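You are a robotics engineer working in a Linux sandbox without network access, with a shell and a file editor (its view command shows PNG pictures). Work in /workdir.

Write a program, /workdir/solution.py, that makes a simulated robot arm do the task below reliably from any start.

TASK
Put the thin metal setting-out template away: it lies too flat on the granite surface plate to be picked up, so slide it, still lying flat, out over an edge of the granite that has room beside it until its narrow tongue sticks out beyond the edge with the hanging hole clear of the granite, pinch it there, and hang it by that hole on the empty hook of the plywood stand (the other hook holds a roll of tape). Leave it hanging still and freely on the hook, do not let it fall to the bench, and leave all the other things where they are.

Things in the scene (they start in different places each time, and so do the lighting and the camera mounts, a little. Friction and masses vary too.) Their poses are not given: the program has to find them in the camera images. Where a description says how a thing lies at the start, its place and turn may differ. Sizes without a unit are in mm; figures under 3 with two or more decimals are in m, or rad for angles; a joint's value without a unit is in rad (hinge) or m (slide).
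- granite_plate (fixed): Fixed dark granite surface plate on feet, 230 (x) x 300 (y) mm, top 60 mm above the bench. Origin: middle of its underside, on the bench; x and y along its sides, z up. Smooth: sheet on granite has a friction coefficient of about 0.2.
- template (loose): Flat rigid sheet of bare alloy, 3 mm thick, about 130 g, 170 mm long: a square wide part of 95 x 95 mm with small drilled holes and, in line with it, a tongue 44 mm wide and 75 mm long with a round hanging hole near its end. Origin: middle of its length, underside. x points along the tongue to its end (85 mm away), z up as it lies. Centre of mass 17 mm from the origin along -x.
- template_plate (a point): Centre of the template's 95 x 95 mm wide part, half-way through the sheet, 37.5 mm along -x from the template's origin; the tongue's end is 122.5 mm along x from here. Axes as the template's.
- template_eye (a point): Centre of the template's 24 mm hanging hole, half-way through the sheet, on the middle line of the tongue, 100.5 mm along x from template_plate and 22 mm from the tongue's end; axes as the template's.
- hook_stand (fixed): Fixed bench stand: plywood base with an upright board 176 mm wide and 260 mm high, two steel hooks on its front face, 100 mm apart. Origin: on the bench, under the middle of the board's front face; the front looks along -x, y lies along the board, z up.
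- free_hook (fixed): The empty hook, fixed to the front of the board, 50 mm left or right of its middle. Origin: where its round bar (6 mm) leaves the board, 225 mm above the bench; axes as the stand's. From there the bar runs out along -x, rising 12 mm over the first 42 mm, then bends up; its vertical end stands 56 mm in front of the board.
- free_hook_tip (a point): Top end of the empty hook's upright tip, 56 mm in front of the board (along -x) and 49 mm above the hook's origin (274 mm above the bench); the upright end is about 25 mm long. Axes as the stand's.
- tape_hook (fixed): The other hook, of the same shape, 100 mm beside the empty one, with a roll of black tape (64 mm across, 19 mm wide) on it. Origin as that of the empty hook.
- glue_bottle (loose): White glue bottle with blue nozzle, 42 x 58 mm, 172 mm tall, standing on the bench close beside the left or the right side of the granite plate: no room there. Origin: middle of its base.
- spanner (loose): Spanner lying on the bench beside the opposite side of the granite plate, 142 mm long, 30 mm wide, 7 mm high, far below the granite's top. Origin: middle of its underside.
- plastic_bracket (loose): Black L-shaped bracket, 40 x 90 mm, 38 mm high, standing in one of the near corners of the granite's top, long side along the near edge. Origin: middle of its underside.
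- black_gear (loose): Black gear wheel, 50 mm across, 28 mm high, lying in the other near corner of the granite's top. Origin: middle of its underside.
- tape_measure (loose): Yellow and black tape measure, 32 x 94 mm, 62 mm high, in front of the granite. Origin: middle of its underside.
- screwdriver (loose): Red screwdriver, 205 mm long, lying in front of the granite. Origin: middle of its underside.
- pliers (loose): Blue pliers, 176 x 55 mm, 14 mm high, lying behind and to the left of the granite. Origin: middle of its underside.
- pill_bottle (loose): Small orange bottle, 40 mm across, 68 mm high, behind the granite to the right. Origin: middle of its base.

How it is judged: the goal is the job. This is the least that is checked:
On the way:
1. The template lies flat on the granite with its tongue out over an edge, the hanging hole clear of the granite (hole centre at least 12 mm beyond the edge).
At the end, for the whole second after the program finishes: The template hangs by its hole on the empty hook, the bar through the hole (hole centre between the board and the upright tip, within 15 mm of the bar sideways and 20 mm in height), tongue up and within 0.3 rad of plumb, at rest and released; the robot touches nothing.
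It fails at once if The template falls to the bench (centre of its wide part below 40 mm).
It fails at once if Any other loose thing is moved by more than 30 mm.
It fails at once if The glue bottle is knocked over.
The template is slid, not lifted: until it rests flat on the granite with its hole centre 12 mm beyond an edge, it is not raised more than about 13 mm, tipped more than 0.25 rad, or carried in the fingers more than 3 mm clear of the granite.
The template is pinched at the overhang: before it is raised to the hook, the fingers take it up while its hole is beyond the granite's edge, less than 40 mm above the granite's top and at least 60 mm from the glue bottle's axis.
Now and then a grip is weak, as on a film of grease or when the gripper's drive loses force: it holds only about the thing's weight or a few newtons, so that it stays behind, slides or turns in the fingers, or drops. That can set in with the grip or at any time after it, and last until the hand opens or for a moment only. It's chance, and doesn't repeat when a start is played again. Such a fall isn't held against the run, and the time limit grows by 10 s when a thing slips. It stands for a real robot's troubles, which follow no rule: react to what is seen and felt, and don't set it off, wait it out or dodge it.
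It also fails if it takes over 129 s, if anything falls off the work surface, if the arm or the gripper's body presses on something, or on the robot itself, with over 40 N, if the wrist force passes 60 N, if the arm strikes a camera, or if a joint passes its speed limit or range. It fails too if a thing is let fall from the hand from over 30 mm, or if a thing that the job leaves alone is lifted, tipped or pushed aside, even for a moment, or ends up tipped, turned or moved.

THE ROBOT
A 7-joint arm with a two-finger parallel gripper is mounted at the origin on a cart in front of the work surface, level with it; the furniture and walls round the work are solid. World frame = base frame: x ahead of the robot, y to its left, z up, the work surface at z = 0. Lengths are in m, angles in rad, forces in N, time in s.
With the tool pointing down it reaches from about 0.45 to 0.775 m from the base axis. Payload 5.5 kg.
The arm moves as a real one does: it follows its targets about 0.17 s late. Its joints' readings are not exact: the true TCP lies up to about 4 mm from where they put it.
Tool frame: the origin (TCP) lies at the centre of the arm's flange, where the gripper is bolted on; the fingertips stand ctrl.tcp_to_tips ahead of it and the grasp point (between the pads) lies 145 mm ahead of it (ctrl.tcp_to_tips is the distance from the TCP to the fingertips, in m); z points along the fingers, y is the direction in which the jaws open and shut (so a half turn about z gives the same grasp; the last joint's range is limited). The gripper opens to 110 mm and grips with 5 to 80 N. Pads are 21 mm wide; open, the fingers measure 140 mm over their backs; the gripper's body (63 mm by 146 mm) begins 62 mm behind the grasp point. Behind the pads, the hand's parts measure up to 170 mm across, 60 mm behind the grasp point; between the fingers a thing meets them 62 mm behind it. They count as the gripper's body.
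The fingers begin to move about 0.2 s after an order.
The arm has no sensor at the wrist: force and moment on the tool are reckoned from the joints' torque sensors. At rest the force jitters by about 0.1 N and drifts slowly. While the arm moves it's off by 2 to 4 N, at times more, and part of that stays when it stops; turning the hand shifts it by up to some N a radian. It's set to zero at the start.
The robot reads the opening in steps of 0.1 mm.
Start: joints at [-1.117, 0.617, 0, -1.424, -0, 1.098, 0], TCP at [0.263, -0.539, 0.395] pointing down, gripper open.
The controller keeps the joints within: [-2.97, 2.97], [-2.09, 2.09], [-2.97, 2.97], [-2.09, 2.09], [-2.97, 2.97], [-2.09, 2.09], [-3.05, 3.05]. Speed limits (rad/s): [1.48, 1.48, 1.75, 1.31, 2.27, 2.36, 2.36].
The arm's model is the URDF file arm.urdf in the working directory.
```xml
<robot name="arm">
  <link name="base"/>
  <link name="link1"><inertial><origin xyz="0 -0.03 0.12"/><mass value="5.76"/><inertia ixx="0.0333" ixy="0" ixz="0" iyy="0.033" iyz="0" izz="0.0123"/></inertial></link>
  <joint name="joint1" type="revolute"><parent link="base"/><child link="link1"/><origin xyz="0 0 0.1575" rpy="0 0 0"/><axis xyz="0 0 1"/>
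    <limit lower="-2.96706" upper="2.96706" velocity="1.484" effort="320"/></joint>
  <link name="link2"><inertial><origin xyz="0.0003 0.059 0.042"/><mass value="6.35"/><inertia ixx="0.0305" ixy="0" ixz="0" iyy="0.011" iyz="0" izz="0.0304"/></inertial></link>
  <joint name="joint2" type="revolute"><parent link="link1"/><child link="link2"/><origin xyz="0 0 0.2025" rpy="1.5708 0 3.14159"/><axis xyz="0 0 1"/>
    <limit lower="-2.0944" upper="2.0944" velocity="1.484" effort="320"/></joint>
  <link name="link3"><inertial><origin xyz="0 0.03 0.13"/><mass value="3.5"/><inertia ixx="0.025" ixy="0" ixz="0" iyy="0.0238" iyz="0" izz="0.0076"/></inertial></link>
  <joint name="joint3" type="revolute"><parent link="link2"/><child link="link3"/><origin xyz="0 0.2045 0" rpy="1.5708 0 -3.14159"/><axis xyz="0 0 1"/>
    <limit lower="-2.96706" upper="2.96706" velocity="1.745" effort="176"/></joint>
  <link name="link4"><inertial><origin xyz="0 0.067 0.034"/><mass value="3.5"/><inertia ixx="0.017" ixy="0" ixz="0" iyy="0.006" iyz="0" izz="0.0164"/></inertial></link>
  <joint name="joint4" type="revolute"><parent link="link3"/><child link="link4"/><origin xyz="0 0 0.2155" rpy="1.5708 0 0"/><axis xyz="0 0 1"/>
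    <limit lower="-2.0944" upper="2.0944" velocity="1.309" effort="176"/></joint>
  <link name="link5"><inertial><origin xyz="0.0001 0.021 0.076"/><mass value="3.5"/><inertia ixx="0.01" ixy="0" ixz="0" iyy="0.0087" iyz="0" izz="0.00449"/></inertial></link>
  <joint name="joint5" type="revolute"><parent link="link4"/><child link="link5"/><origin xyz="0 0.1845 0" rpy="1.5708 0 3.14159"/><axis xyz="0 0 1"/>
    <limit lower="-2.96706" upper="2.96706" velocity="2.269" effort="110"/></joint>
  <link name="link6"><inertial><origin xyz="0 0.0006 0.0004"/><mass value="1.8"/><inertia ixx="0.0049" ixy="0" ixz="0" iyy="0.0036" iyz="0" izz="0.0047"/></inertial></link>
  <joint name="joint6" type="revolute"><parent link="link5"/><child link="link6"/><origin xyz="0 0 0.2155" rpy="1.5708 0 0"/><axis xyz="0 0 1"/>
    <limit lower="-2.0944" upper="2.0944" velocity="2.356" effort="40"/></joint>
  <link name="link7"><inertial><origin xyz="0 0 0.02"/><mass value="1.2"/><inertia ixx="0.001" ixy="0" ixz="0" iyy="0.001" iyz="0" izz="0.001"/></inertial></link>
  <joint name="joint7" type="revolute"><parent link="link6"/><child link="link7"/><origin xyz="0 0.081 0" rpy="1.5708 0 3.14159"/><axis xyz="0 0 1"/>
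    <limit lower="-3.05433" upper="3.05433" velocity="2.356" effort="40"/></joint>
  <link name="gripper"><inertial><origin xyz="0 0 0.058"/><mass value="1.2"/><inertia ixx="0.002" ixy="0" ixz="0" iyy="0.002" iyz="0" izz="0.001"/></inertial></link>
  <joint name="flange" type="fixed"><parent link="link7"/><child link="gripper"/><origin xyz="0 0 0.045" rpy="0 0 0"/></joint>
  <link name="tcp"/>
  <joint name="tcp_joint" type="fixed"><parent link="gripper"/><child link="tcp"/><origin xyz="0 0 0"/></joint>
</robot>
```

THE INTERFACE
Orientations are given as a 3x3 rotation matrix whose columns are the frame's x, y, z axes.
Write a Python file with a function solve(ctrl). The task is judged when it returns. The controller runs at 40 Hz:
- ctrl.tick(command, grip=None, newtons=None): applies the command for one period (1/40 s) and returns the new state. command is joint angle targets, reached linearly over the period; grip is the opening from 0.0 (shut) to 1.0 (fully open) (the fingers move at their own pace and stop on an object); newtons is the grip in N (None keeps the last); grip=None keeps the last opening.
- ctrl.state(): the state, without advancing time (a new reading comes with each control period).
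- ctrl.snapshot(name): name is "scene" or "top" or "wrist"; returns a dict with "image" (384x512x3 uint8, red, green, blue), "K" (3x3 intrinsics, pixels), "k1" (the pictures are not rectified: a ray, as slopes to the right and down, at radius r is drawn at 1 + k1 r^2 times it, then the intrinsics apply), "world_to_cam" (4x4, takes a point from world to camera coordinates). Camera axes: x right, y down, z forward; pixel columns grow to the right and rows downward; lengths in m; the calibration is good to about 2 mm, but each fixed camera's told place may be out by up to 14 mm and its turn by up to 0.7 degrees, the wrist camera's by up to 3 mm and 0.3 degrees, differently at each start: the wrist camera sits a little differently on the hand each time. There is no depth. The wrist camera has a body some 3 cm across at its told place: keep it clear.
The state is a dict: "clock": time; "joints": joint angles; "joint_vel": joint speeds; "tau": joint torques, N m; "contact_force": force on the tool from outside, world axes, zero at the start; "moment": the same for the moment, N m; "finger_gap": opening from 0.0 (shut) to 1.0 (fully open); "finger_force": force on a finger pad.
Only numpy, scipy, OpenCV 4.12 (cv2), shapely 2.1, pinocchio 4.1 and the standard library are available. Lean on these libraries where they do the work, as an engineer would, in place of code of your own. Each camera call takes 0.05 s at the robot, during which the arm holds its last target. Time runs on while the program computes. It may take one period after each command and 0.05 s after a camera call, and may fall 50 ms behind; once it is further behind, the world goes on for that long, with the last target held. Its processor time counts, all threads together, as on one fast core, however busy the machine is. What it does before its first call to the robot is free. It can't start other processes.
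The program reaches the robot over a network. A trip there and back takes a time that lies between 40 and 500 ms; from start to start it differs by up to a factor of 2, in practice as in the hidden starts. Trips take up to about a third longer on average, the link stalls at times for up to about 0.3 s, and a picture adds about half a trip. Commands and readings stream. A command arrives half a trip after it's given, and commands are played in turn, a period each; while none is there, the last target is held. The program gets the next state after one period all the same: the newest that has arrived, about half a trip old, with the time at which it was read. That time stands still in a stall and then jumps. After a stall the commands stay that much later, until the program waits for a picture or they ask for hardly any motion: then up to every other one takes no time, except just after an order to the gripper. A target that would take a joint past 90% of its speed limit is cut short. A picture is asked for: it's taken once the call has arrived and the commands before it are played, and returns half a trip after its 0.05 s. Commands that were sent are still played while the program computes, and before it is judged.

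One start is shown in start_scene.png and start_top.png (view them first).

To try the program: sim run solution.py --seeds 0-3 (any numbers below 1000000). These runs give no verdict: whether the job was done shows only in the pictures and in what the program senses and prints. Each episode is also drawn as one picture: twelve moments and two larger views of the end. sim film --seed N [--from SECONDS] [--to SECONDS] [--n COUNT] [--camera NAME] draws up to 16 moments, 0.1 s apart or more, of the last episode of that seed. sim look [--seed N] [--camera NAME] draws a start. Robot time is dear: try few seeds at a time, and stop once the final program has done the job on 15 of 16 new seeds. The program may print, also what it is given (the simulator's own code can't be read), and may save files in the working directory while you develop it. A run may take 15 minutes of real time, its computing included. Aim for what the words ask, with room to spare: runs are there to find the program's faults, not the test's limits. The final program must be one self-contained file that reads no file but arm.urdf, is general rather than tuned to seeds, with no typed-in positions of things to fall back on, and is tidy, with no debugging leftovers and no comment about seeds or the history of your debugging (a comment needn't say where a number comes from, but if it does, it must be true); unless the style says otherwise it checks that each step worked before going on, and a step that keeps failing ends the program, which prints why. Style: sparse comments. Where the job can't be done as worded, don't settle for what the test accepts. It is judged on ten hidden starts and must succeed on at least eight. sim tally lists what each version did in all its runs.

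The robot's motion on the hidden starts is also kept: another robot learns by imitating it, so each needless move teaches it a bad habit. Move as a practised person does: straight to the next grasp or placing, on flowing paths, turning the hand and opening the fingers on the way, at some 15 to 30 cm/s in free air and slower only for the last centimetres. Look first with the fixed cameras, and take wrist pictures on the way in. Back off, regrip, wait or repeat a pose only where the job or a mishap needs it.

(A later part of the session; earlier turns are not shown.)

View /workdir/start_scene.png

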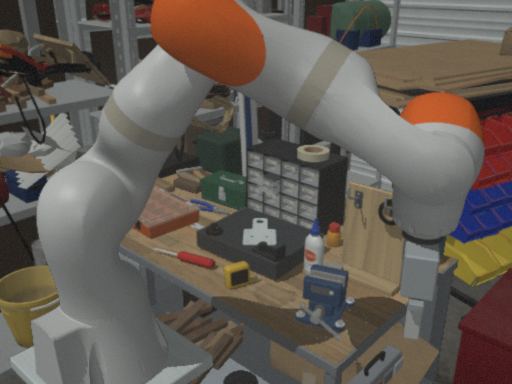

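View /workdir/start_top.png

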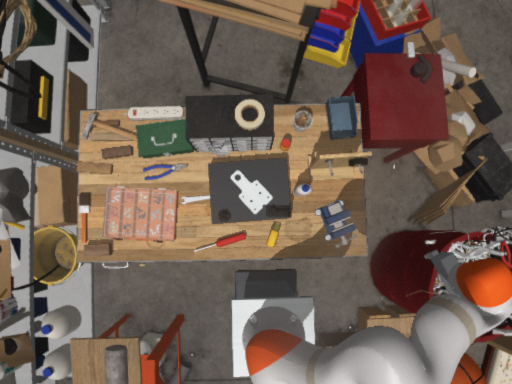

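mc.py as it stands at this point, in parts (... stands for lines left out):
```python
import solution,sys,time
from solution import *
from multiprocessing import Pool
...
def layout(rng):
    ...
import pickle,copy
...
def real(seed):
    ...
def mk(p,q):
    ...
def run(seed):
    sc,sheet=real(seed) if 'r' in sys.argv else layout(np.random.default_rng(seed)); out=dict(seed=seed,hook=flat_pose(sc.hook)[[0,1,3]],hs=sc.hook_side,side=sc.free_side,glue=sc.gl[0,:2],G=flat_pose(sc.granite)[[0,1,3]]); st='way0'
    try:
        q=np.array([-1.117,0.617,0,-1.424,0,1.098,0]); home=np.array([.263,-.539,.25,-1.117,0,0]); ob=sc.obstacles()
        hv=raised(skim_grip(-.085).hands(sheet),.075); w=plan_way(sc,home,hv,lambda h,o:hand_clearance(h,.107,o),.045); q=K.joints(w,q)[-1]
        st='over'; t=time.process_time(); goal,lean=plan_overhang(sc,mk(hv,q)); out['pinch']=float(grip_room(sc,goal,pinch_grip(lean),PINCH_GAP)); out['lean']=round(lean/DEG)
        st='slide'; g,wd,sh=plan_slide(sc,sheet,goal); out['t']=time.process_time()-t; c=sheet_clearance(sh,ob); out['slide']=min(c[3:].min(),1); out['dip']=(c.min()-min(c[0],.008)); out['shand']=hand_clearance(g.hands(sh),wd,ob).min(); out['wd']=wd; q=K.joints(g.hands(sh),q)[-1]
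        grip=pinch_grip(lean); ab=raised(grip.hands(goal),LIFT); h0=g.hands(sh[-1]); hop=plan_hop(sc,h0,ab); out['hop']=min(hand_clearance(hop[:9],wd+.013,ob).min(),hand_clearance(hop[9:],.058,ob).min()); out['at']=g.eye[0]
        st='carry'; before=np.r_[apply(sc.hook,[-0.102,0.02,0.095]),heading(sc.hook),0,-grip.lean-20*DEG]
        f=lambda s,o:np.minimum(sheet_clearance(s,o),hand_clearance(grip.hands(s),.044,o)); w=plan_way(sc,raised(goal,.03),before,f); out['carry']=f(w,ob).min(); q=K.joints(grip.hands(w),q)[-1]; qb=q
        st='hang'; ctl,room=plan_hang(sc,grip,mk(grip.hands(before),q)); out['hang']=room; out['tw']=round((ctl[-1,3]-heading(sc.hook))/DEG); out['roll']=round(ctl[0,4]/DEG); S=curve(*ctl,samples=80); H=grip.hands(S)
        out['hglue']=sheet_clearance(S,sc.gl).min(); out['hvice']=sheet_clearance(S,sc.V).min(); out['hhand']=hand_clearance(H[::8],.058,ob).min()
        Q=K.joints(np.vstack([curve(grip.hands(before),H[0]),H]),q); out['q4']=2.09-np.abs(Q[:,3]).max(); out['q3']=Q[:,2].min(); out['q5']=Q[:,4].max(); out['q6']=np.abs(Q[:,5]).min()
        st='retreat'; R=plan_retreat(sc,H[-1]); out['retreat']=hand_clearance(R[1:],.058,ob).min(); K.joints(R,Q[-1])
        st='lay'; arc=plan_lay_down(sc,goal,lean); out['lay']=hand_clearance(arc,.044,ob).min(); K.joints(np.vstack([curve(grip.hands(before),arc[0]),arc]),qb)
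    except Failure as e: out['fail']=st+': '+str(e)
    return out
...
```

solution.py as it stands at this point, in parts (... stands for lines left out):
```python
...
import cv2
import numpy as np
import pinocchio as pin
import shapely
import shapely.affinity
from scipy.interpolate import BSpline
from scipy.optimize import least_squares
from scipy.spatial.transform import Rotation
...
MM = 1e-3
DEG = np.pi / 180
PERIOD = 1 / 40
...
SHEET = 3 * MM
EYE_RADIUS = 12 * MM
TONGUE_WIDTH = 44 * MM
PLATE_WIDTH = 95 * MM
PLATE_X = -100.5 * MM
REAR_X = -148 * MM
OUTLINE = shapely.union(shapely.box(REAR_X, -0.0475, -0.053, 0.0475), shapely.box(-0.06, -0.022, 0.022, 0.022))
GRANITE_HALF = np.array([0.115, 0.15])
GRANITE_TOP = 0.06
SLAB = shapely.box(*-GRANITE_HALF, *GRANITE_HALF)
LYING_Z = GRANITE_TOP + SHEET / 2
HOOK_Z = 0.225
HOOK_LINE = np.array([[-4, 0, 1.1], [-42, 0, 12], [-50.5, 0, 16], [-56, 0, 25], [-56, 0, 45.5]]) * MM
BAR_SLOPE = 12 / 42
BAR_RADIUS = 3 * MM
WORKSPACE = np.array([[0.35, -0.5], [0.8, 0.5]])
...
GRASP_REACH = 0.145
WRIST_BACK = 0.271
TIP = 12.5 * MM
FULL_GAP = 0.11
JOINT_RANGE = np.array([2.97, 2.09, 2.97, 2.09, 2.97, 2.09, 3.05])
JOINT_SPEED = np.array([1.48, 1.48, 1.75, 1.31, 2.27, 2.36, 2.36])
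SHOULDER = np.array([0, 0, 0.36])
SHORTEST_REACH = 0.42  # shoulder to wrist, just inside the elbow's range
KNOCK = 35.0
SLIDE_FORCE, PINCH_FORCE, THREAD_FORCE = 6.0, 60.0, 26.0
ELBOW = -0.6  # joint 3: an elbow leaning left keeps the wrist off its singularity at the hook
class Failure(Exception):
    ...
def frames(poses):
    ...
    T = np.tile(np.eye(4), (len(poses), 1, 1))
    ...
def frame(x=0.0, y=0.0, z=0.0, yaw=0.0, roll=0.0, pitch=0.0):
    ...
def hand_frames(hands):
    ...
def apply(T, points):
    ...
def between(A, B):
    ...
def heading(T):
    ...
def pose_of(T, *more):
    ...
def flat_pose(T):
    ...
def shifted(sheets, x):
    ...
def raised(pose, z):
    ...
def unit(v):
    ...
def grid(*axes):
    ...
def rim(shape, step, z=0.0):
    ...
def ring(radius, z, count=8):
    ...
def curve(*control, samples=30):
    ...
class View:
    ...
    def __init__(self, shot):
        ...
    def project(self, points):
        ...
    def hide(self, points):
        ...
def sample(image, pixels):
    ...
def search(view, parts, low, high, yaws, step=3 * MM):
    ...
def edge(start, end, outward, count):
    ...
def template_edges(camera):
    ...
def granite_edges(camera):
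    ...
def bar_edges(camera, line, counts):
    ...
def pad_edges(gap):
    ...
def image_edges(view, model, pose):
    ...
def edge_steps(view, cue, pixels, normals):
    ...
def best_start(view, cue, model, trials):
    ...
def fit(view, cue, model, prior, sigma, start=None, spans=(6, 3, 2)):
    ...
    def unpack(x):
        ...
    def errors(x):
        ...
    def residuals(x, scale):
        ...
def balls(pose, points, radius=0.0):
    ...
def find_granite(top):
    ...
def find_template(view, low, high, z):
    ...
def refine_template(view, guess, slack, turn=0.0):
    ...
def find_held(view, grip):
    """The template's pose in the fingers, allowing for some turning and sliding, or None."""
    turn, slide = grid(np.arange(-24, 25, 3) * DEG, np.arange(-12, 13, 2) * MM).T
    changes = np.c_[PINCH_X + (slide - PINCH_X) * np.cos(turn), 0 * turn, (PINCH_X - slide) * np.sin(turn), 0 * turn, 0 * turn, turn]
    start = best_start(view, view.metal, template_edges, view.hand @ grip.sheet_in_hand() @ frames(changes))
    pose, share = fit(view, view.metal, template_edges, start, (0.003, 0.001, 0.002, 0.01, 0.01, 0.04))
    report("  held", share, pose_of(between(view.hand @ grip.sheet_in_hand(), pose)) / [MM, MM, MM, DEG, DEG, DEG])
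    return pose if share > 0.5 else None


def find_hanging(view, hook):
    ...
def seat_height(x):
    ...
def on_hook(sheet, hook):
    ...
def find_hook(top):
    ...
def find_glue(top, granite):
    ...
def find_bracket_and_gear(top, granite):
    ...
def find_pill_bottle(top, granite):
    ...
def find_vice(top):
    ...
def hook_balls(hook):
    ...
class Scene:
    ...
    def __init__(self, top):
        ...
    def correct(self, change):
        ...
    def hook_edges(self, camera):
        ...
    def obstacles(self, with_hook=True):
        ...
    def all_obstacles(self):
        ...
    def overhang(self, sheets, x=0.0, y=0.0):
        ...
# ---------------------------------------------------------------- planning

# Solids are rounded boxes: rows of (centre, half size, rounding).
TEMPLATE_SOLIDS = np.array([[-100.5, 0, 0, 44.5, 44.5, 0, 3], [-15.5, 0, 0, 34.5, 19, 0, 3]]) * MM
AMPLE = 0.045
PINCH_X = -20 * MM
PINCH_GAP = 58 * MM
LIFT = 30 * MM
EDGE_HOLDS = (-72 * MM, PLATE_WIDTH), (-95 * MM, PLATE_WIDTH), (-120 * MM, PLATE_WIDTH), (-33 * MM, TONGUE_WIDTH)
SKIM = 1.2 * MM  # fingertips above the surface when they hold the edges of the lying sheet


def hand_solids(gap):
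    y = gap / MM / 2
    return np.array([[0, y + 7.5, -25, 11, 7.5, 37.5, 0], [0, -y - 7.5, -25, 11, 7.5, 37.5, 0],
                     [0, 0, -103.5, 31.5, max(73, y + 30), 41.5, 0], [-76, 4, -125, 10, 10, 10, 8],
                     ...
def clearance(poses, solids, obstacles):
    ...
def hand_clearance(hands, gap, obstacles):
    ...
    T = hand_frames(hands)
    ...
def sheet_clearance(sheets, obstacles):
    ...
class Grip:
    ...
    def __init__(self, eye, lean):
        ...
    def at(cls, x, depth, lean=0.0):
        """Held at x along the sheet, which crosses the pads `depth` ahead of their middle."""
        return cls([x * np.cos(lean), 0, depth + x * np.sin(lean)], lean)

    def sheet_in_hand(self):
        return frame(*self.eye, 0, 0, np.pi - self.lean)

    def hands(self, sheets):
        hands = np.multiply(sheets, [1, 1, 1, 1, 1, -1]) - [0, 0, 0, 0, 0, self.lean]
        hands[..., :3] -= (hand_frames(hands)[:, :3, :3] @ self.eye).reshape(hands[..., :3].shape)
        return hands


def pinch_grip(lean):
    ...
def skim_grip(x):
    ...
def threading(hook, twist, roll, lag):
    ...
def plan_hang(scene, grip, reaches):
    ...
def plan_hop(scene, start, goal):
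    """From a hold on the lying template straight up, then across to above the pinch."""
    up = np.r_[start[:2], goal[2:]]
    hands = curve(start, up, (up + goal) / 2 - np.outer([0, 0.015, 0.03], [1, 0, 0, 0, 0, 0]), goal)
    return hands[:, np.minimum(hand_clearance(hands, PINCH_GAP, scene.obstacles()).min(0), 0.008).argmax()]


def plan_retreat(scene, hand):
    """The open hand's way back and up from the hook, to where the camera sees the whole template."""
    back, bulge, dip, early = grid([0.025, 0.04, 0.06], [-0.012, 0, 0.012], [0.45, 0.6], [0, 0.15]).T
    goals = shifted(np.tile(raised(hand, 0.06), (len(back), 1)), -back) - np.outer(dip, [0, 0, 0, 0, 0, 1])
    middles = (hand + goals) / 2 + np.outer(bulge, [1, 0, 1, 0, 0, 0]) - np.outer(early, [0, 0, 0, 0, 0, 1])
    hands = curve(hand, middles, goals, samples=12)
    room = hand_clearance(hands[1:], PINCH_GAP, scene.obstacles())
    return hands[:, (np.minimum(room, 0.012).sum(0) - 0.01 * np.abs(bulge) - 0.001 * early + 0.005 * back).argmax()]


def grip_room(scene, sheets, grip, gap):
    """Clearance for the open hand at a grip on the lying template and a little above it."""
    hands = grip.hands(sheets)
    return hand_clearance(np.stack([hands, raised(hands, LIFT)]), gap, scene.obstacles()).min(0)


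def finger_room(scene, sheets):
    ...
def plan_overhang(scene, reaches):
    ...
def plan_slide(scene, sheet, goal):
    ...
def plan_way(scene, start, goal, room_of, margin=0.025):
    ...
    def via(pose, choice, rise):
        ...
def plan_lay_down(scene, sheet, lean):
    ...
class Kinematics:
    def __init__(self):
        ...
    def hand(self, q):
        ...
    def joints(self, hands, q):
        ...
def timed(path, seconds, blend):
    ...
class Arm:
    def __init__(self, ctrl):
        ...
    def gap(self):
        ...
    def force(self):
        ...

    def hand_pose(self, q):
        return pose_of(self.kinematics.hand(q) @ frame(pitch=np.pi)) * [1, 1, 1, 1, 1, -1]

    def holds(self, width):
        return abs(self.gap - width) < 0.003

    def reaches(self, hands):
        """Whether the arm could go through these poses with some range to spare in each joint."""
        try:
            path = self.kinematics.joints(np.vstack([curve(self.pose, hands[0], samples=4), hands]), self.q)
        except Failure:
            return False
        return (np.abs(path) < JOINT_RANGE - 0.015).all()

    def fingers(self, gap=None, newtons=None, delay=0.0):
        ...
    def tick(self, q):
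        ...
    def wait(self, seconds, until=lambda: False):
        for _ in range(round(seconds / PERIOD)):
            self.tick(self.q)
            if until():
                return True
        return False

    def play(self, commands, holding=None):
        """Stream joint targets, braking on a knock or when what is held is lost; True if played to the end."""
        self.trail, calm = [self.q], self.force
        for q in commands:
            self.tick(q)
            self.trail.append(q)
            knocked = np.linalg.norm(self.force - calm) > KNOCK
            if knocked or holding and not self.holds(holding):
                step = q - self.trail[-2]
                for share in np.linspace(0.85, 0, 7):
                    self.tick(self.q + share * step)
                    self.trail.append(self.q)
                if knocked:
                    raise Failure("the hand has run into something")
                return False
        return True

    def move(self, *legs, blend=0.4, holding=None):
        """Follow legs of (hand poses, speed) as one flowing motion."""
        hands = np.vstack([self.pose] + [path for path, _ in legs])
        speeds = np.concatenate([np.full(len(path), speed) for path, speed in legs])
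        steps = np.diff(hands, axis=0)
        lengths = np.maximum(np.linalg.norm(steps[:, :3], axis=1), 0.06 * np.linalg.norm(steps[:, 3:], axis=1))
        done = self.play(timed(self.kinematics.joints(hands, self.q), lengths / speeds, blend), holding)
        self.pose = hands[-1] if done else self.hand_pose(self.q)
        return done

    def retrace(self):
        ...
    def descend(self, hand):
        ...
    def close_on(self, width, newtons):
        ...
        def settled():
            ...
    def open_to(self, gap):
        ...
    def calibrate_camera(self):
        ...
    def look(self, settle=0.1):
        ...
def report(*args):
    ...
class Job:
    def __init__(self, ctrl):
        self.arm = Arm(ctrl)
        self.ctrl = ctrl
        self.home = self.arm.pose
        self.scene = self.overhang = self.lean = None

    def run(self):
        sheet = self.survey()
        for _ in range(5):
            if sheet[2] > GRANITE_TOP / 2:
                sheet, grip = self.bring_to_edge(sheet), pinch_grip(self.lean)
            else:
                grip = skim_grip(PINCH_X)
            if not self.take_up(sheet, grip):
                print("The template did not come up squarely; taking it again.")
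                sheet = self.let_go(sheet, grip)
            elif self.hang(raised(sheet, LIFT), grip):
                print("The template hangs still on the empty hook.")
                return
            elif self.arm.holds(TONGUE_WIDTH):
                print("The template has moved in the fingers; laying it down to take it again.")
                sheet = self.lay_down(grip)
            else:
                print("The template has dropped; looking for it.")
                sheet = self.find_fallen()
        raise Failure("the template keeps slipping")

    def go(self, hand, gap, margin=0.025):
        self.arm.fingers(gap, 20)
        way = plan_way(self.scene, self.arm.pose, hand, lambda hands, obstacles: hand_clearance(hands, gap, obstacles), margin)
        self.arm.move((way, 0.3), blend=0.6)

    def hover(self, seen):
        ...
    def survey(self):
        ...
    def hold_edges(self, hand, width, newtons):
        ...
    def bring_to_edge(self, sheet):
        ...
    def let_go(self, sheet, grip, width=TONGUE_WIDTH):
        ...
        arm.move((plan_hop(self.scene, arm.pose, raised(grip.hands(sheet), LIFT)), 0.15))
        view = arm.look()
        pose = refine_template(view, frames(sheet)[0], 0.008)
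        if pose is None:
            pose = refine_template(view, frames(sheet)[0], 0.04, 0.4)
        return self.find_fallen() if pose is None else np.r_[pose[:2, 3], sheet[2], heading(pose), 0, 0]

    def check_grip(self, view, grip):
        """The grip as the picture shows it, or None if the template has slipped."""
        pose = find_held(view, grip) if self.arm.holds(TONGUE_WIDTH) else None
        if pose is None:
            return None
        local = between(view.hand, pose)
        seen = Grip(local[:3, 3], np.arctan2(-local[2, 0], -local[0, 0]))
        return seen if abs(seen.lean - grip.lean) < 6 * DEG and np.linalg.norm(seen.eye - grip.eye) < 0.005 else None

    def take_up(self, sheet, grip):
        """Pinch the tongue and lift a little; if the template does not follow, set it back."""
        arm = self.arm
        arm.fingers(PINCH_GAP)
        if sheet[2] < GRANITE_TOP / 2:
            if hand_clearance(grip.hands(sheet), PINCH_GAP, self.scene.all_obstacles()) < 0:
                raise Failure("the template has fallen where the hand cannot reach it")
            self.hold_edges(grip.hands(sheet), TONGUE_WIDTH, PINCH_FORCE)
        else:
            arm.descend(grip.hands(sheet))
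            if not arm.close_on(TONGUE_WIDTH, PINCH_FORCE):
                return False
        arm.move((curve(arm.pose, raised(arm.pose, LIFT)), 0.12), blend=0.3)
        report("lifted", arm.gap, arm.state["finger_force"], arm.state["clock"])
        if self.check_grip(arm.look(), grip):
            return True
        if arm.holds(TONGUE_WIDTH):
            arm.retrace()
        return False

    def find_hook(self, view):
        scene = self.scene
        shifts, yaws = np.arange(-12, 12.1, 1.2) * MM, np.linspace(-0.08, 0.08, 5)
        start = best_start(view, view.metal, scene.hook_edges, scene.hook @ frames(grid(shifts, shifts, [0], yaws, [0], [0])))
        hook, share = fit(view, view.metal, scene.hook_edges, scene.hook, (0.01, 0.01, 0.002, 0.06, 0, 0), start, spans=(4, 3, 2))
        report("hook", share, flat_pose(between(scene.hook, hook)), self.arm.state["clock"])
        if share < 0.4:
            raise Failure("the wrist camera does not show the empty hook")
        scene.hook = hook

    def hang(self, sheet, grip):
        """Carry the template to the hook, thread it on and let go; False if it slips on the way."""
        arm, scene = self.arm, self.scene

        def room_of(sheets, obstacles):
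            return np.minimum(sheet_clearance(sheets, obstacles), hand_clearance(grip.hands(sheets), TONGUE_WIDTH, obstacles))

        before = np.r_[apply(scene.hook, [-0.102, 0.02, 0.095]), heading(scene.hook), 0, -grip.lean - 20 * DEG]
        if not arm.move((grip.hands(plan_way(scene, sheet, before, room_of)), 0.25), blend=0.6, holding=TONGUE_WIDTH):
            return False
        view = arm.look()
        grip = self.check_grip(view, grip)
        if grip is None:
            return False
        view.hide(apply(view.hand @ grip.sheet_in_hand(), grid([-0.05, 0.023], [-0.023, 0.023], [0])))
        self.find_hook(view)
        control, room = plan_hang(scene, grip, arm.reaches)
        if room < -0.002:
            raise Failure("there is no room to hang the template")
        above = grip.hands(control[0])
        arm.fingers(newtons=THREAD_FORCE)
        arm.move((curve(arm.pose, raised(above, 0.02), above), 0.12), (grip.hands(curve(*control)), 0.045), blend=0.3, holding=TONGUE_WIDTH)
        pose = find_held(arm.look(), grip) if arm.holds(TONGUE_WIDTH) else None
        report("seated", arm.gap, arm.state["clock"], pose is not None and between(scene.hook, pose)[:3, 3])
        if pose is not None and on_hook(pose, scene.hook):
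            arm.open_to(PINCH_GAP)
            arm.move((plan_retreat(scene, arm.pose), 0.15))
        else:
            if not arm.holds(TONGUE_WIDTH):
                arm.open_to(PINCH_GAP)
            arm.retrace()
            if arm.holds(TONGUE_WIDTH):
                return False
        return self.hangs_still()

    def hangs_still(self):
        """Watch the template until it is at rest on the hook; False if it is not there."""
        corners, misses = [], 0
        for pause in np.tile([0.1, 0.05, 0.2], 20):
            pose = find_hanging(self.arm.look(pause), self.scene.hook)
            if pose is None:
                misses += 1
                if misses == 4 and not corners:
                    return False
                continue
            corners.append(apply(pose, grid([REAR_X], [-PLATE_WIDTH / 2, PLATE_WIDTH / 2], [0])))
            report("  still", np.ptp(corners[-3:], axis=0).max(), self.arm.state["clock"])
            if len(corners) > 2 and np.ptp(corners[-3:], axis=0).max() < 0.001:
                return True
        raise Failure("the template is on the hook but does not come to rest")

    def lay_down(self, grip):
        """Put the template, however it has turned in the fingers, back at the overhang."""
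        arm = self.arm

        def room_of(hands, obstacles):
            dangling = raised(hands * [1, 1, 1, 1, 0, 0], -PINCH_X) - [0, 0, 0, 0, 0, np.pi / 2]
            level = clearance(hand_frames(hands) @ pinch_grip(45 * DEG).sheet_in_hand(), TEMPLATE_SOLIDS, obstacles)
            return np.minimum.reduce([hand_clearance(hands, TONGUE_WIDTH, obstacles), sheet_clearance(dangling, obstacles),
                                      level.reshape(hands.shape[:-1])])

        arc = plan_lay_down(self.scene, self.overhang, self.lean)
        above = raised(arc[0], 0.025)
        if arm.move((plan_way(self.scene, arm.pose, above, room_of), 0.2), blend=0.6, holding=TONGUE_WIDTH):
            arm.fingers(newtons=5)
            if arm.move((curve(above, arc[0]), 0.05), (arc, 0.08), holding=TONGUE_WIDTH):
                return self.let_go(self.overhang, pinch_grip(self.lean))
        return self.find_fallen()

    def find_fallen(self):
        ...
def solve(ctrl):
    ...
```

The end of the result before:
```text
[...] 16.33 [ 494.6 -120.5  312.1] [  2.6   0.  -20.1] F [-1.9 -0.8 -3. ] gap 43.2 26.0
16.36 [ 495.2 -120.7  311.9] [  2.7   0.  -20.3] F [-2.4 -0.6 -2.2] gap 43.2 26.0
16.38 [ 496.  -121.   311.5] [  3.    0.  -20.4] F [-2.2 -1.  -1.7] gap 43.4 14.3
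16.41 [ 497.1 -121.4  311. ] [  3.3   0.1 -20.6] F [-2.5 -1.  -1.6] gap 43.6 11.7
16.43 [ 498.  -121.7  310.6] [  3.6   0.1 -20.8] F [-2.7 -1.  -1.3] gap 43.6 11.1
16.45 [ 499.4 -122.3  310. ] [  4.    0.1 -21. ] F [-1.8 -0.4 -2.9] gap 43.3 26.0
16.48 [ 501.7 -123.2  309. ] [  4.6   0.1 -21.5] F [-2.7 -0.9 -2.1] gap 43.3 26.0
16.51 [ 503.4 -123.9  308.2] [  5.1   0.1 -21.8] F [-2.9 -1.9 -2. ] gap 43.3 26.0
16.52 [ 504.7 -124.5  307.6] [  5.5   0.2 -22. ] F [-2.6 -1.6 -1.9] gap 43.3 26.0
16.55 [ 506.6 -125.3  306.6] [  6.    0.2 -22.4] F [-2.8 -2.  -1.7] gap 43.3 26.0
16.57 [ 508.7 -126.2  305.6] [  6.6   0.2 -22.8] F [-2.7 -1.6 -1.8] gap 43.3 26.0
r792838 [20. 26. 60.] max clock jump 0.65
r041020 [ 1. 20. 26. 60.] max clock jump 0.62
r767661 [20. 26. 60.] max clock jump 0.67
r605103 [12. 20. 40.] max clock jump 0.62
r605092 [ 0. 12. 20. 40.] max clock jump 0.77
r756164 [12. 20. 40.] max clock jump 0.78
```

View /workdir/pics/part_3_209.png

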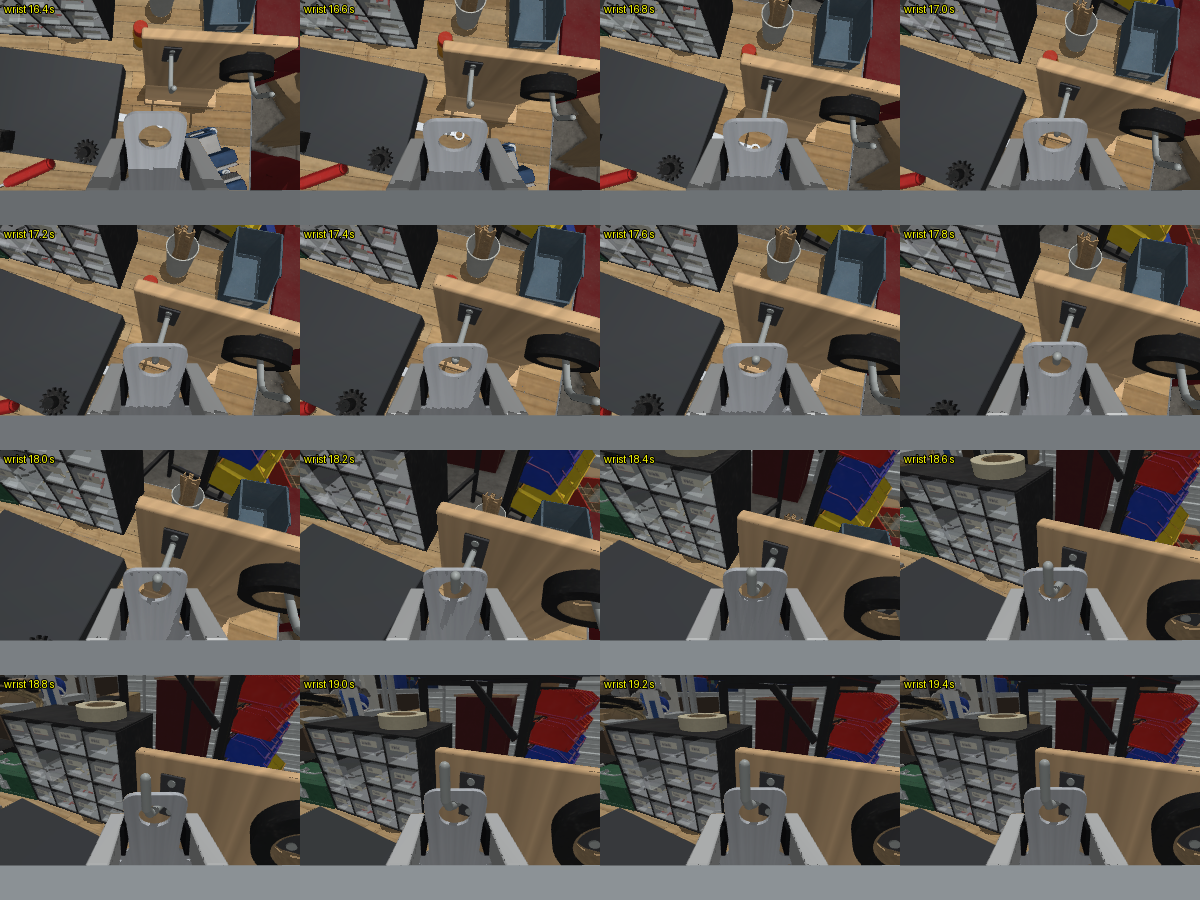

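```bash
cd /workdir && cat > t20.py <<'EOF'
from mc import *
rec=[]; solution.report=lambda *a:rec.append(a)
for seed in (1,2,4,21,25,33,40):
    sc,sheet=real(seed); row=[]
    for lean in (20,25,30,35,40,50):
        grip=pinch_grip(lean*DEG); before=np.r_[apply(sc.hook,[-0.102,0.02,0.095]),heading(sc.hook),0,-40*DEG]
        q=K.joints(curve(np.array([.263,-.539,.25,-1.117,0,0]),grip.hands(before)),np.array([-1.117,0.617,0,-1.424,0,1.098,0]))[-1]
        c,room=plan_hang(sc,grip,mk(grip.hands(before),q)); 
        if c is None: row.append('none'); continue
        H=grip.hands(curve(*c,samples=13)); row.append(f'{lean}:{room*1e3:.0f}@{hand_clearance(H,.058,sc.obstacles()).argmin()}')
    print(seed,row)
EOF
python t20.py
```

```text
1 ['20:5@12', '25:5@12', '30:5@12', '35:5@12', '40:5@12', '50:4@12']
2 ['20:14@12', '25:12@11', '30:10@12', '35:10@12', '40:9@12', '50:5@12']
4 ['20:10@11', '25:10@11', '30:10@12', '35:10@12', '40:7@12', '50:4@12']
21 ['20:7@12', '25:10@11', '30:10@12', '35:10@12', '40:7@12', '50:4@12']
25 ['20:14@12', '25:12@11', '30:10@12', '35:10@12', '40:9@12', '50:5@12']
33 ['20:10@11', '25:10@11', '30:9@11', '35:8@11', '40:7@11', '50:2@12']
40 ['20:14@12', '25:12@11', '30:10@12', '35:10@12', '40:9@12', '50:5@12']
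```

```bash
cd /workdir && python - <<'EOF'
s=open('solution.py').read()
def rep(old,new,n=1):
    global s
    assert s.count(old)==n,(s.count(old),old)
    s=s.replace(old,new)
def block(start,end,new):
    global s
    a=s.index(start); b=s.index(end,a); s=s[:a]+new+s[b:]

rep("np.arange(-24, 25, 3) * DEG","np.arange(-36, 16, 3) * DEG")
block("def plan_retreat(","def grip_room(",'''def plan_retreat(scene, hand):
    """The open hand's way back and up from the hook, to where the camera sees the whole template."""
    back, lean, bulge, early = grid([0.05, 0.065, 0.085], np.array([38, 48, 58]) * DEG, [-0.012, 0, 0.012], [0, 0.15]).T
    goals = shifted(np.tile(np.r_[apply(scene.hook, [0, 0, 0.042]), hand[3], 0, 0], (len(back), 1)), -back)
    goals[:, 5] = lean
    middles = (hand + goals) / 2 + np.outer(bulge, [1, 0, 1, 0, 0, 0]) - np.outer(early, [0, 0, 0, 0, 0, 1])
    hands = curve(hand, middles, goals, samples=12)
    room = np.minimum(hand_clearance(hands[1:], PINCH_GAP, scene.obstacles()), 0.012).sum(0)
    return hands[:, (room + 0.01 * (back - np.abs(bulge)) - 0.001 * (early + np.abs(lean - 48 * DEG))).argmax()]


''')
rep('''    def hands(self, sheets):''','''    def sheet(self, hand):
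        return pose_of(hand_frames(hand)[0] @ self.sheet_in_hand())

    def hands(self, sheets):''')
rep('''    def reaches(self, hands):''','''    def lost(self):
        return not self.holds(TONGUE_WIDTH)

    def faltering(self):
        return self.lost() or self.state["finger_force"] < 0.7 * THREAD_FORCE

    def reaches(self, hands):''')
rep('''    def play(self, commands, holding=None):
        """Stream joint targets, braking on a knock or when what is held is lost; True if played to the end."""''','''    def play(self, commands, stop=None):
        """Stream joint targets, braking on a knock or when `stop` says so; True if played to the end."""''')
rep("if knocked or holding and not self.holds(holding):","if knocked or stop and stop():")
rep("blend=0.4, holding=None):","blend=0.4, stop=None):")
rep("lengths / speeds, blend), holding)","lengths / speeds, blend), stop)")

block("    def run(self):","    def go(self",'''    def run(self):
        sheet = self.survey()
        for _ in range(5):
            if sheet[2] > GRANITE_TOP / 2:
                sheet, grip = self.bring_to_edge(sheet), pinch_grip(self.lean)
            else:
                grip = skim_grip(PINCH_X)
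            if not self.take_up(sheet, grip):
                print("The template did not come up squarely; taking it again.")
                sheet = self.let_go(sheet, grip)
            elif self.hang(grip):
                print("The template hangs still on the empty hook.")
                return
            elif self.arm.lost():
                print("The template has dropped; looking for it.")
                sheet = self.find_fallen()
            else:
                print("The template has moved in the fingers; laying it down to take it again.")
                sheet = self.lay_down()
        raise Failure("the template keeps slipping")

''')
block("    def check_grip(","    def take_up(",'''    def check_grip(self, view, grip):
        """The grip as the picture shows it, or None if the template is no longer well between the pads."""
        pose = None if self.arm.faltering() else find_held(view, grip)
        if pose is None:
            return None
        local = between(view.hand, pose)
        x, _, z = between(pose, view.hand)[:3, 3]
        return Grip(local[:3, 3], np.arctan2(-local[2, 0], -local[0, 0])) if abs(x - PINCH_X) < 0.008 and -0.004 < z < 0.012 else None

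''')
rep('''        if self.check_grip(arm.look(), grip):
            return True
        if arm.holds(TONGUE_WIDTH):
            arm.retrace()
''','''        seen = self.check_grip(arm.look(), grip)
        if seen and seen.lean < grip.lean + SAG:
            return True
        if not arm.lost():
            arm.retrace()
''')
rep("LIFT = 30 * MM\n","LIFT = 30 * MM\nSAG = 7 * DEG\n")
rep('''    def find_hook(self, view):
        scene = self.scene
''','''    def refine_hook(self, view, grip):
        scene = self.scene
        view.hide(apply(view.hand @ grip.sheet_in_hand(), grid([-0.05, 0.023], [-0.023, 0.023], [0])))
''')
block("    def hang(self","    def hangs_still(",'''    def carry(self, grip):
        """Bring the template before the hook; False if the grip falters on the way."""
        arm, scene = self.arm, self.scene

        def room_of(sheets, obstacles):
            return np.minimum(sheet_clearance(sheets, obstacles), hand_clearance(grip.hands(sheets), TONGUE_WIDTH, obstacles))

        before = np.r_[apply(scene.hook, [-0.102, 0.02, 0.095]), heading(scene.hook), 0, -grip.lean - 20 * DEG]
        way = plan_way(scene, grip.sheet(arm.pose), before, room_of)
        return arm.move((grip.hands(way), 0.25), blend=0.6, stop=arm.faltering)

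    def thread(self, control, grip):
        """Pass the eye over the hook's tip and along the bar; True if the picture shows it there."""
        arm, hook = self.arm, self.scene.hook

        def slips():
            eye = apply(between(hook, arm.kinematics.hand(arm.state["joints"])), grip.eye)
            return arm.faltering() if eye[2] > HOOK_LINE[-1, 2] else arm.lost()

        above = grip.hands(control[0])
        arm.fingers(newtons=THREAD_FORCE)
        approach = curve(arm.pose, raised(above, 0.02), above)
        if not arm.move((approach, 0.12), (grip.hands(curve(*control)), 0.045), blend=0.3, stop=slips):
            return False
        pose = find_held(arm.look(), grip)
        report("seated", arm.gap, arm.state["clock"], pose is not None and between(hook, pose)[:3, 3])
        return pose is not None and on_hook(pose, hook)

    def hang(self, grip):
        """Carry the template to the hook, thread it on and let go; False if it has to be taken anew."""
        arm, arrived = self.arm, False
        for _ in range(4):
            arrived = arrived or self.carry(grip)
            if arm.faltering():
                return False
            view = arm.look()
            grip = self.check_grip(view, grip)
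            if grip is None:
                return False
            if arrived:
                self.refine_hook(view, grip)
                control, room = plan_hang(self.scene, grip, arm.reaches)
                if room < 0.003 and grip.lean > self.lean + SAG:
                    return False
                if room < -0.002:
                    raise Failure("there is no room to hang the template")
                if self.thread(control, grip) or arm.lost():
                    arm.open_to(PINCH_GAP)
                    arm.move((plan_retreat(self.scene, arm.pose), 0.15))
                    return self.hangs_still()
                arm.retrace()
            print("The template may have slipped; looking at it again.")
        return False

''')
rep("def lay_down(self, grip):","def lay_down(self):")
rep("blend=0.6, holding=TONGUE_WIDTH):","blend=0.6, stop=arm.lost):")
rep("(arc, 0.08), holding=TONGUE_WIDTH):","(arc, 0.08), stop=arm.lost):")
assert 'holding' not in s
open('solution.py','w').write(s)
m=open('mc.py').read()
m=m.replace("out['retreat']=","out['rlean']=R[-1,5]/DEG/1e3; out['retreat']=").replace("wd at q3","wd at rlean")
open('mc.py','w').write(m)
EOF
OMP_NUM_THREADS=1 OPENBLAS_NUM_THREADS=1 python mc.py 265 r | cut -c1-330 | grep -v "'hop': -"
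cat > t21.py <<'EOF'
from mc import *
for seed in (1,2,4,21,25,33,40):
    sc,sheet=real(seed); row=[]
    for lean in (0,20,35,50):
        grip=pinch_grip(lean*DEG); before=np.r_[apply(sc.hook,[-0.102,0.02,0.095]),heading(sc.hook),0,-40*DEG]
        q=K.joints(curve(np.array([.263,-.539,.25,-1.117,0,0]),grip.hands(before)),np.array([-1.117,0.617,0,-1.424,0,1.098,0]))[-1]
        c,room=plan_hang(sc,grip,mk(grip.hands(before),q)); H=grip.hands(curve(*c,samples=13))
        row.append(f'{lean}:{room*1e3:.0f} ret '+','.join(f'{hand_clearance(plan_retreat(sc,h),.058,sc.obstacles()).min()*1e3:.0f}' for h in (grip.hands(before),H[0],H[3],H[6],H[-1])))
    print(seed,row)
    assert np.allclose(grip.sheet(grip.hands(c[3])),c[3])
EOF
python t21.py
```

```text
pinch    [ 1.471  5.019  9.266 15.4   20.74  24.158 45.    45.   ]
slide    [ 4.562  6.843  7.279 12.357 14.357 15.779 20.355 26.762]
dip      [-3.438  0.     0.     0.     0.     4.772  9.832 18.762]
shand    [ 8.429 10.294 11.747 13.135 15.779 17.982 27.731 31.385]
hop      [-17.315  -6.481   5.647  10.343  14.307  17.084  23.2    27.477]
carry    [-1.628 -0.178  7.034 12.971 20.63  25.171 39.788 45.   ]
hang     [ 5.222  7.454  9.379 10.596 12.048 14.049 14.42  15.843]
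hglue    [ 5.483  8.303  9.758 21.322 45.    45.    45.    45.   ]
hvice    [ 2.929  6.991  8.446 12.851 18.42  28.714 44.059 45.   ]
hhand    [ 7.626  8.646 10.045 10.746 12.861 14.397 14.963 16.35 ]
q4       [ 22.319  23.793  26.79   31.099  45.5   112.587 294.735 390.735]
q6       [0.134 0.182 0.243 0.426 0.539 0.627 0.769 0.905]
retreat  [-1000.        5.707    10.428    13.308    16.286    18.803    18.803    20.304]
lay      [-22.609 -17.145   0.206  10.379  15.299  23.069  45.     45.   ]
t        [0.075 0.075 0.077 0.079 0.082 0.086 0.227 0.314]
lean     [ 0.  0.  0.  0. 20. 20. 20. 20.]
tw       [-4.  0.  0.  0.  0.  0. 16. 24.]
roll     [-20. -20. -20.  -6.   0.   0.   0.  10.]
wd       [44. 44. 44. 95. 95. 95. 95. 95.]
at       [-120. -120. -120. -120. -120.  -95.  -72.  -33.]
rlean    [38. 38. 48. 48. 48. 48. 48. 58.]
q5       [1996.46  2104.016 2196.47  2265.288 2317.387 2424.561 2686.383 2942.762]
{'seed': 21.0, 'hook': [0.621, -0.135, 0.02], 'hs': 1.0, 'side': -1.0, 'glue': [0.582, 0.314], 'G': [0.548, 0.115, -0.091], 'pinch': 0.013, 'lean': 10.0, 'hop': 0.013, 'at': -0.12, 'hang': 0.009, 'tw': 20.0, 'roll': 10.0, 'hglue': 0.045, 'hvice': 0.02, 'hhand': 0.009, 'retreat': -1.0}
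{'seed': 190.0, 'hook': [0.651, -0.311, -0.085], 'hs': -1.0, 'side': -1.0, 'glue': [0.56, 0.229], 'G': [0.566, 0.035, 0.08], 'pinch': 0.001, 'lean': 20.0, 'hop': 0.001, 'at': -0.033, 'hang': 0.014, 'tw': 0.0, 'roll': 0.0, 'hglue': 0.045, 'hvice': 0.02, 'hhand': 0.014, 'retreat': 0.019}
{'seed': 205.0, 'hook': [0.637, -0.17, -0.051], 'hs': 1.0, 'side': -1.0, 'glue': [0.588, 0.262], 'G': [0.556, 0.062, -0.04], 'pinch': 0.011, 'lean': 20.0, 'hop': 0.002, 'at': -0.12, 'hang': 0.01, 'tw': 16.0, 'roll': 0.0, 'hglue': 0.045, 'hvice': 0.017, 'hhand': 0.01, 'retreat': 0.013}
Traceback (most recent call last):
  File "/workdir/t21.py", line 6, in <module>
    q=K.joints(curve(np.array([.263,-.539,.25,-1.117,0,0]),grip.hands(before)),np.array([-1.117,0.617,0,-1.424,0,1.098,0]))[-1]
      ~~~~~~~~^^^^^^^^^^^^^^^^^^^^^^^^^^^^^^^^^^^^^^^^^^^^^^^^^^^^^^^^^^^^^^^^^^^^^^^^^^^^^^^^^^^^^^^^^^^^^^^^^^^^^^^^^^^^^
  File "/workdir/solution.py", line 761, in joints
    raise Failure(f"a joint would leave its range: {q.round(2)}")
solution.Failure: a joint would leave its range: [-0.12  0.19 -0.54 -2.09  0.93  0.52 -1.31]
```

```bash
cd /workdir && sed -i 's/\[-0.012, 0, 0.012\], \[0, 0.15\]).T/[-0.012, 0, 0.012], [0, 0.15, 0.3]).T/' solution.py && sed -i 's/,0,-40\*DEG\]/,0,-(lean+20)*DEG]/' t21.py && python t21.py
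```

```text
1 ['0:5 ret 29,20,20,17,12', '20:5 ret 29,20,20,17,11', '35:5 ret 28,20,20,17,9', '50:4 ret 28,16,15,14,2']
2 ['0:13 ret 28,24,23,22,13', '20:14 ret 28,26,26,26,14', '35:10 ret 28,15,14,15,10', '50:5 ret 28,15,14,15,5']
4 ['0:12 ret 29,20,20,17,12', '20:10 ret 29,20,20,17,11', '35:10 ret 28,18,18,15,10', '50:4 ret 28,16,15,14,1']
21 ['0:9 ret 23,17,17,12,11', '20:7 ret 22,17,16,13,6', '35:10 ret 22,18,18,15,10', '50:4 ret 21,16,15,14,1']
25 ['0:15 ret 28,25,25,24,15', '20:14 ret 28,26,26,26,14', '35:10 ret 28,15,14,15,10', '50:5 ret 28,15,14,15,5']
33 ['0:10 ret 28,19,18,15,10', '20:10 ret 28,18,20,17,11', '35:8 ret 28,17,18,15,9', '50:2 ret 28,16,15,15,1']
40 ['0:14 ret 28,25,25,24,14', '20:14 ret 28,26,26,26,14', '35:10 ret 28,15,14,15,10', '50:5 ret 28,15,14,15,5']
```

```bash
cd /workdir && cat > inj.py <<'EOF'

_tick0=_Rec.tick
def _tick(s,q,**k):
    if len(s.shots)>=_SHOT and not getattr(s,'over',False):
        n=len(s.log)-s.shots[_SHOT-1][3]
        if n==_AT:
            print('INJECT',_KIND); k=dict(grip=.5) if _KIND=='drop' else dict(newtons=5)
        if n==_AT+_LEN and _KIND!='weak':
            k=dict(grip=0.,newtons=_BACK); s.over=True
    return _tick0(s,q,**k)
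_Rec.tick=_tick
EOF
mk(){ (cat solution.py wrap.py; echo "_SHOT,_AT,_LEN,_KIND,_BACK=$2"; cat inj.py) > dev_$1.py; }
mk a "5,25,3,'dip',60"; mk b "5,40,0,'weak',60"; mk c "5,30,6,'drop',60"; mk e "6,14,3,'dip',26"
(sim run dev_a.py --seeds 3 > a.log &  sim run dev_b.py --seeds 5 > b.log & sim run dev_c.py --seeds 6 > c.log & sim run dev_e.py --seeds 8 > e.log; wait); cat a.log b.log c.log e.log | cut -c1-170
```

```text
seed 3: ran (23.97 s, 0.59 s of it while the program computed)
  peaks (forces smoothed over 0.04 s; joint_speed as a share of its limit): {'wrist_N': 5.91, 'joint_speed': 0.68}
  printed:
    vice 2.2069 [ 0.505  -0.242   0.      0.3384  0.      0.    ]
      way 0.0 0.0 0.0 0.045 [0.045 0.045]
      refine 1.0 [-0.0002  0.0145  0.0001 -0.0082  0.      0.    ]
      hang 0.0 0.0 0.0 0.0 0.012
      hang 10.0 0.0 0.0 0.0 0.0149
      hang 20.0 0.0 0.0 0.0 0.014
    survey 0.6833 [ 5.63e-01  1.06e-01  1.00e-04 -7.93e-02  0.00e+00  0.00e+00] [ 0.644  -0.2515  0.2251  0.1125  0.      0.    ] -1 [ 0.5129 -0.0985  0.0616 -2.1001  0. 
    room [-0.2111] -0.0184 4.3667
    edges True 2.3061 6.275
      refine 0.8 [-0.0006  0.0007  0.0002  0.0085  0.      0.    ]
    room [0.0079] 0.0138 10.4167
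    lifted 0.0427 59.9999 12.3417
      held 0.8293 [-0.4132 -0.2218 -0.4141 -0.1846  0.0238  0.044 ]
      way 0.18 1.0 0.0 0.0117 [0.0144 0.045 ]
    INJECT dip
      held 0.9211 [-1.9918e+00 -1.9250e-01  2.5406e+00  6.3300e-02  2.6000e-03 -1.1806e+01]
    The template may have slipped; looking at it again.
      way 0.0 0.0 0.0 0.0443 [0.045 0.045]
      held 0.7632 [-0.58   -0.0133 -0.4166 -0.024  -0.0108  0.3519]
    hook 0.7935 [ 0.0014  0.0003  0.0007 -0.0052  0.      0.    ] 16.35
      hang 31.4541 12.0 0.0 0.0 0.0115
      held 0.7 [-0.3134  0.0271 -0.2696 -0.1355 -0.1288  1.0539]
    seated 0.0433 19.6167 [-0.0313  0.0002  0.0027]
      hanging 0.942 [-0.0033  0.0018 -0.0093] [0.001  0.0133 0.9999]
      still 0.0 21.5083
      hanging 0.942 [-0.0032  0.0018 -0.0093] [7.000e-04 1.290e-02 9.999e-01]
      still 0.0001 21.925
      hanging 0.9493 [-0.0032  0.0018 -0.0093] [6.000e-04 1.310e-02 9.999e-01]
      still 0.0001 22.5167
    The template hangs still on the empty hook.
    saved data/r603919.pkl
seed 3 drawn, picture: /workdir/pics/film_27_3.png
1 run
seed 5: ran (32.72 s, 0.68 s of it while the program computed)
  peaks (forces smoothed over 0.04 s; joint_speed as a share of its limit): {'wrist_N': 3.2, 'joint_speed': 0.69}
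  printed:
    vice 2.1467 [ 0.5    -0.2235  0.      0.3384  0.      0.    ]
      way 0.0 0.0 2.0 0.045 [0.045 0.045]
      refine 1.0 [0.002  0.0024 0.0005 0.0011 0.     0.    ]
      hang 0.0 8.0 0.0 0.5 0.0135
      hang 10.0 8.0 0.0 0.0 0.0124
      hang 20.0 0.0 0.0 0.0 0.014
    survey 0.6438 [5.316e-01 6.490e-02 5.000e-04 3.470e-02 0.000e+00 0.000e+00] [ 0.6575 -0.1805  0.2255  0.0014  0.      0.    ] 1 [ 0.5151 -0.1435  0.062  -1.9861  0.  
    room [-0.1967] -0.0219 4.0667
    edges True 2.0242 5.9333
      refine 0.8267 [-0.0008  0.0013 -0.0002  0.0059  0.      0.    ]
    room [0.008] 0.0192 9.9083
    lifted 0.0427 59.9997 11.7583
      held 0.975 [-0.2441 -0.2575  1.0342  0.046  -0.043   5.6115]
      way 0.26 1.0 0.0 0.0192 [0.0192 0.045 ]
    INJECT weak
    The template has moved in the fingers; laying it down to take it again.
      way 0.0 0.0 0.0 0.012 [0.045 0.012]
      refine 0.8267 [-0.0044 -0.0004 -0.0003 -0.0018  0.      0.    ]
    room [0.0038] 0.0191 20.1083
    lifted 0.0427 60.0 22.0083
      held 0.9756 [-0.0705 -0.214   1.0843  0.051  -0.0303  5.4734]
      way 0.26 1.0 0.0 0.0208 [0.0208 0.045 ]
      held 0.9524 [-0.2037 -0.1736 -0.5187 -0.0435 -0.1387 -0.3216]
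    hook 0.7065 [ 0.0034 -0.0009 -0.001  -0.0094  0.      0.    ] 24.7833
      hang 20.3216 0.0 0.0 0.0 0.0147
      held 0.7381 [-0.2133  0.0139 -0.2048 -0.1571 -0.1407  0.9791]
    seated 0.0432 28.3667 [-0.0259  0.0001  0.0012]
      hanging 0.913 [-0.0031  0.0008 -0.008 ] [-0.0014 -0.0017  1.    ]
      still 0.0 30.2917
      hanging 0.8986 [-0.0031  0.0009 -0.0079] [-7.0e-04 -2.5e-03  1.0e+00]
      still 0.0002 30.7
      hanging 0.8986 [-0.0032  0.0008 -0.0079] [-0.0013 -0.0027  1.    ]
      still 0.0003 31.2583
    The template hangs still on the empty hook.
    saved data/r712694.pkl
seed 5 drawn, picture: /workdir/pics/film_30_5.png
1 run
seed 6: ran (38.58 s, 0.57 s of it while the program computed)
  peaks (forces smoothed over 0.04 s; joint_speed as a share of its limit): {'wrist_N': 6.03, 'joint_speed': 0.68}
  printed:
    vice 1.9166 [ 0.505  -0.232   0.      0.3684  0.      0.    ]
      way 0.18 0.0 1.0 0.045 [0.045 0.045]
      refine 1.0 [ 0.0013  0.008   0.0005 -0.0098  0.      0.    ]
      hang 0.0 8.0 0.0 0.0 0.0125
      hang 10.0 0.0 0.0 0.0 0.0149
      hang 20.0 0.0 0.0 0.0 0.014
    survey 0.7222 [ 5.545e-01  6.200e-02  5.000e-04 -1.670e-02  0.000e+00  0.000e+00] [ 0.6652 -0.2782  0.2255  0.0497  0.      0.    ] -1 [0.5877 0.2535 0.062  1.5541 0.
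    room [-0.1854] -0.0227 4.275
    edges True 2.0939 6.0333
      refine 0.8684 [-0.0009  0.0004 -0.0008 -0.0034  0.      0.    ]
    room [0.0069] 0.045 9.4667
    lifted 0.0427 60.0 11.3667
      held 0.9111 [-0.1922 -0.0628 -0.9035  0.0209 -0.1575 -0.4514]
      way 0.0 0.0 2.0 0.0263 [0.0263 0.045 ]
    INJECT drop
    The template has dropped; looking for it.
      way 0.0 0.0 0.0 0.045 [0.045 0.045]
      way 0.26 2.0 0.0 0.045 [0.045 0.045]
      refine 1.0 [-0.0009  0.     -0.0001 -0.0007  0.      0.    ]
    room [-0.1469] 0.0328 19.7
    edges True 4.0397 21.575
      refine 0.8684 [-0.0012  0.0005 -0.0007 -0.0012  0.      0.    ]
    room [0.0067] 0.045 25.25
    lifted 0.0437 6.9294 27.15
      held 0.907 [-0.221  -0.0463 -0.9851 -0.2295 -0.1481 -2.8304]
      way 0.0 0.0 2.0 0.0261 [0.0261 0.045 ]
      held 0.9286 [-0.2461 -0.0757 -0.8708  0.0329 -0.0051 -3.1697]
    hook 0.7935 [ 0.0012  0.0001  0.0001 -0.0007  0.      0.    ] 30.8417
      hang 23.1697 0.0 0.0 0.0 0.0143
      held 0.8222 [-0.1599  0.0016 -0.203  -0.0613  0.0416  0.5376]
    seated 0.0432 34.275 [-0.0259  0.0001  0.0013]
      hanging 0.942 [-0.0034  0.001  -0.0091] [-7.0e-04  4.6e-03  1.0e+00]
      still 0.0 36.15
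      hanging 0.9493 [-0.0033  0.0011 -0.0092] [-2.0e-04  4.4e-03  1.0e+00]
      still 0.0001 36.5583
      hanging 0.9565 [-0.0033  0.0011 -0.0091] [-3.0e-04  4.6e-03  1.0e+00]
      still 0.0001 37.125
    The template hangs still on the empty hook.
    saved data/r332116.pkl
seed 6 drawn, picture: /workdir/pics/film_29_6.png
1 run
seed 8: ran (24.54 s, 0.6 s of it while the program computed)
  peaks (forces smoothed over 0.04 s; joint_speed as a share of its limit): {'wrist_N': 5.48, 'joint_speed': 0.69}
  printed:
    vice 2.1782 [ 0.5035 -0.232   0.      0.3684  0.      0.    ]
      way 0.0 0.0 0.0 0.045 [0.045 0.045]
      refine 1.0 [ 0.0038  0.0084  0.0003 -0.0071  0.      0.    ]
      hang 0.0 16.0 0.0 0.0 0.0105
      hang 10.0 0.0 0.0 0.0 0.0149
      hang 20.0 0.0 0.0 0.0 0.014
    survey 0.8507 [ 5.63e-01  8.79e-02  3.00e-04 -3.08e-02  0.00e+00  0.00e+00] [ 0.6787 -0.2797  0.2253 -0.0602  0.      0.    ] -1 [ 0.552  -0.1153  0.0618 -1.9016  0. 
    room [-0.2093] -0.0143 4.3583
    edges True 1.732 6.0417
      refine 0.8267 [-0.0005  0.0016  0.0003  0.0091  0.      0.    ]
    room [0.0083] 0.0226 10.025
    lifted 0.0427 59.9975 11.9
      held 0.9286 [-0.5339 -0.2142 -0.4867 -0.1092 -0.2258 -0.1202]
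      way 0.18 1.0 0.0 0.0226 [0.0226 0.045 ]
      held 0.9524 [-0.5161 -0.1519 -0.3774 -0.2629 -0.1127 -0.1968]
    hook 0.75 [0.0005 0.0028 0.0005 0.0197 0.     0.    ] 14.75
      hang 20.1968 0.0 0.0 0.0 0.0146
    INJECT dip
    The template may have slipped; looking at it again.
      held 0.9512 [-0.7235  0.0677  2.2027 -0.0599 -0.2    -7.6441]
    hook 0.7717 [-0.0003  0.0001  0.0001 -0.0015  0.      0.    ] 16.925
      hang 27.8408 8.0 0.0 0.0 0.0125
      held 0.7805 [ 0.0541  0.0245  0.0759  0.1838 -0.3199  0.7307]
    seated 0.0433 20.275 [-0.0299  0.0003  0.003 ]
      hanging 0.942 [-0.0025  0.0011 -0.0097] [7.0e-04 3.3e-03 1.0e+00]
      still 0.0 22.125
      hanging 0.942 [-0.0025  0.0012 -0.0096] [4.0e-04 3.1e-03 1.0e+00]
      still 0.0001 22.5167
      hanging 0.942 [-0.0025  0.0012 -0.0096] [2.0e-04 3.1e-03 1.0e+00]
      still 0.0001 23.0667
    The template hangs still on the empty hook.
    saved data/r606878.pkl
seed 8 drawn, picture: /workdir/pics/film_28_8.png
1 run
```

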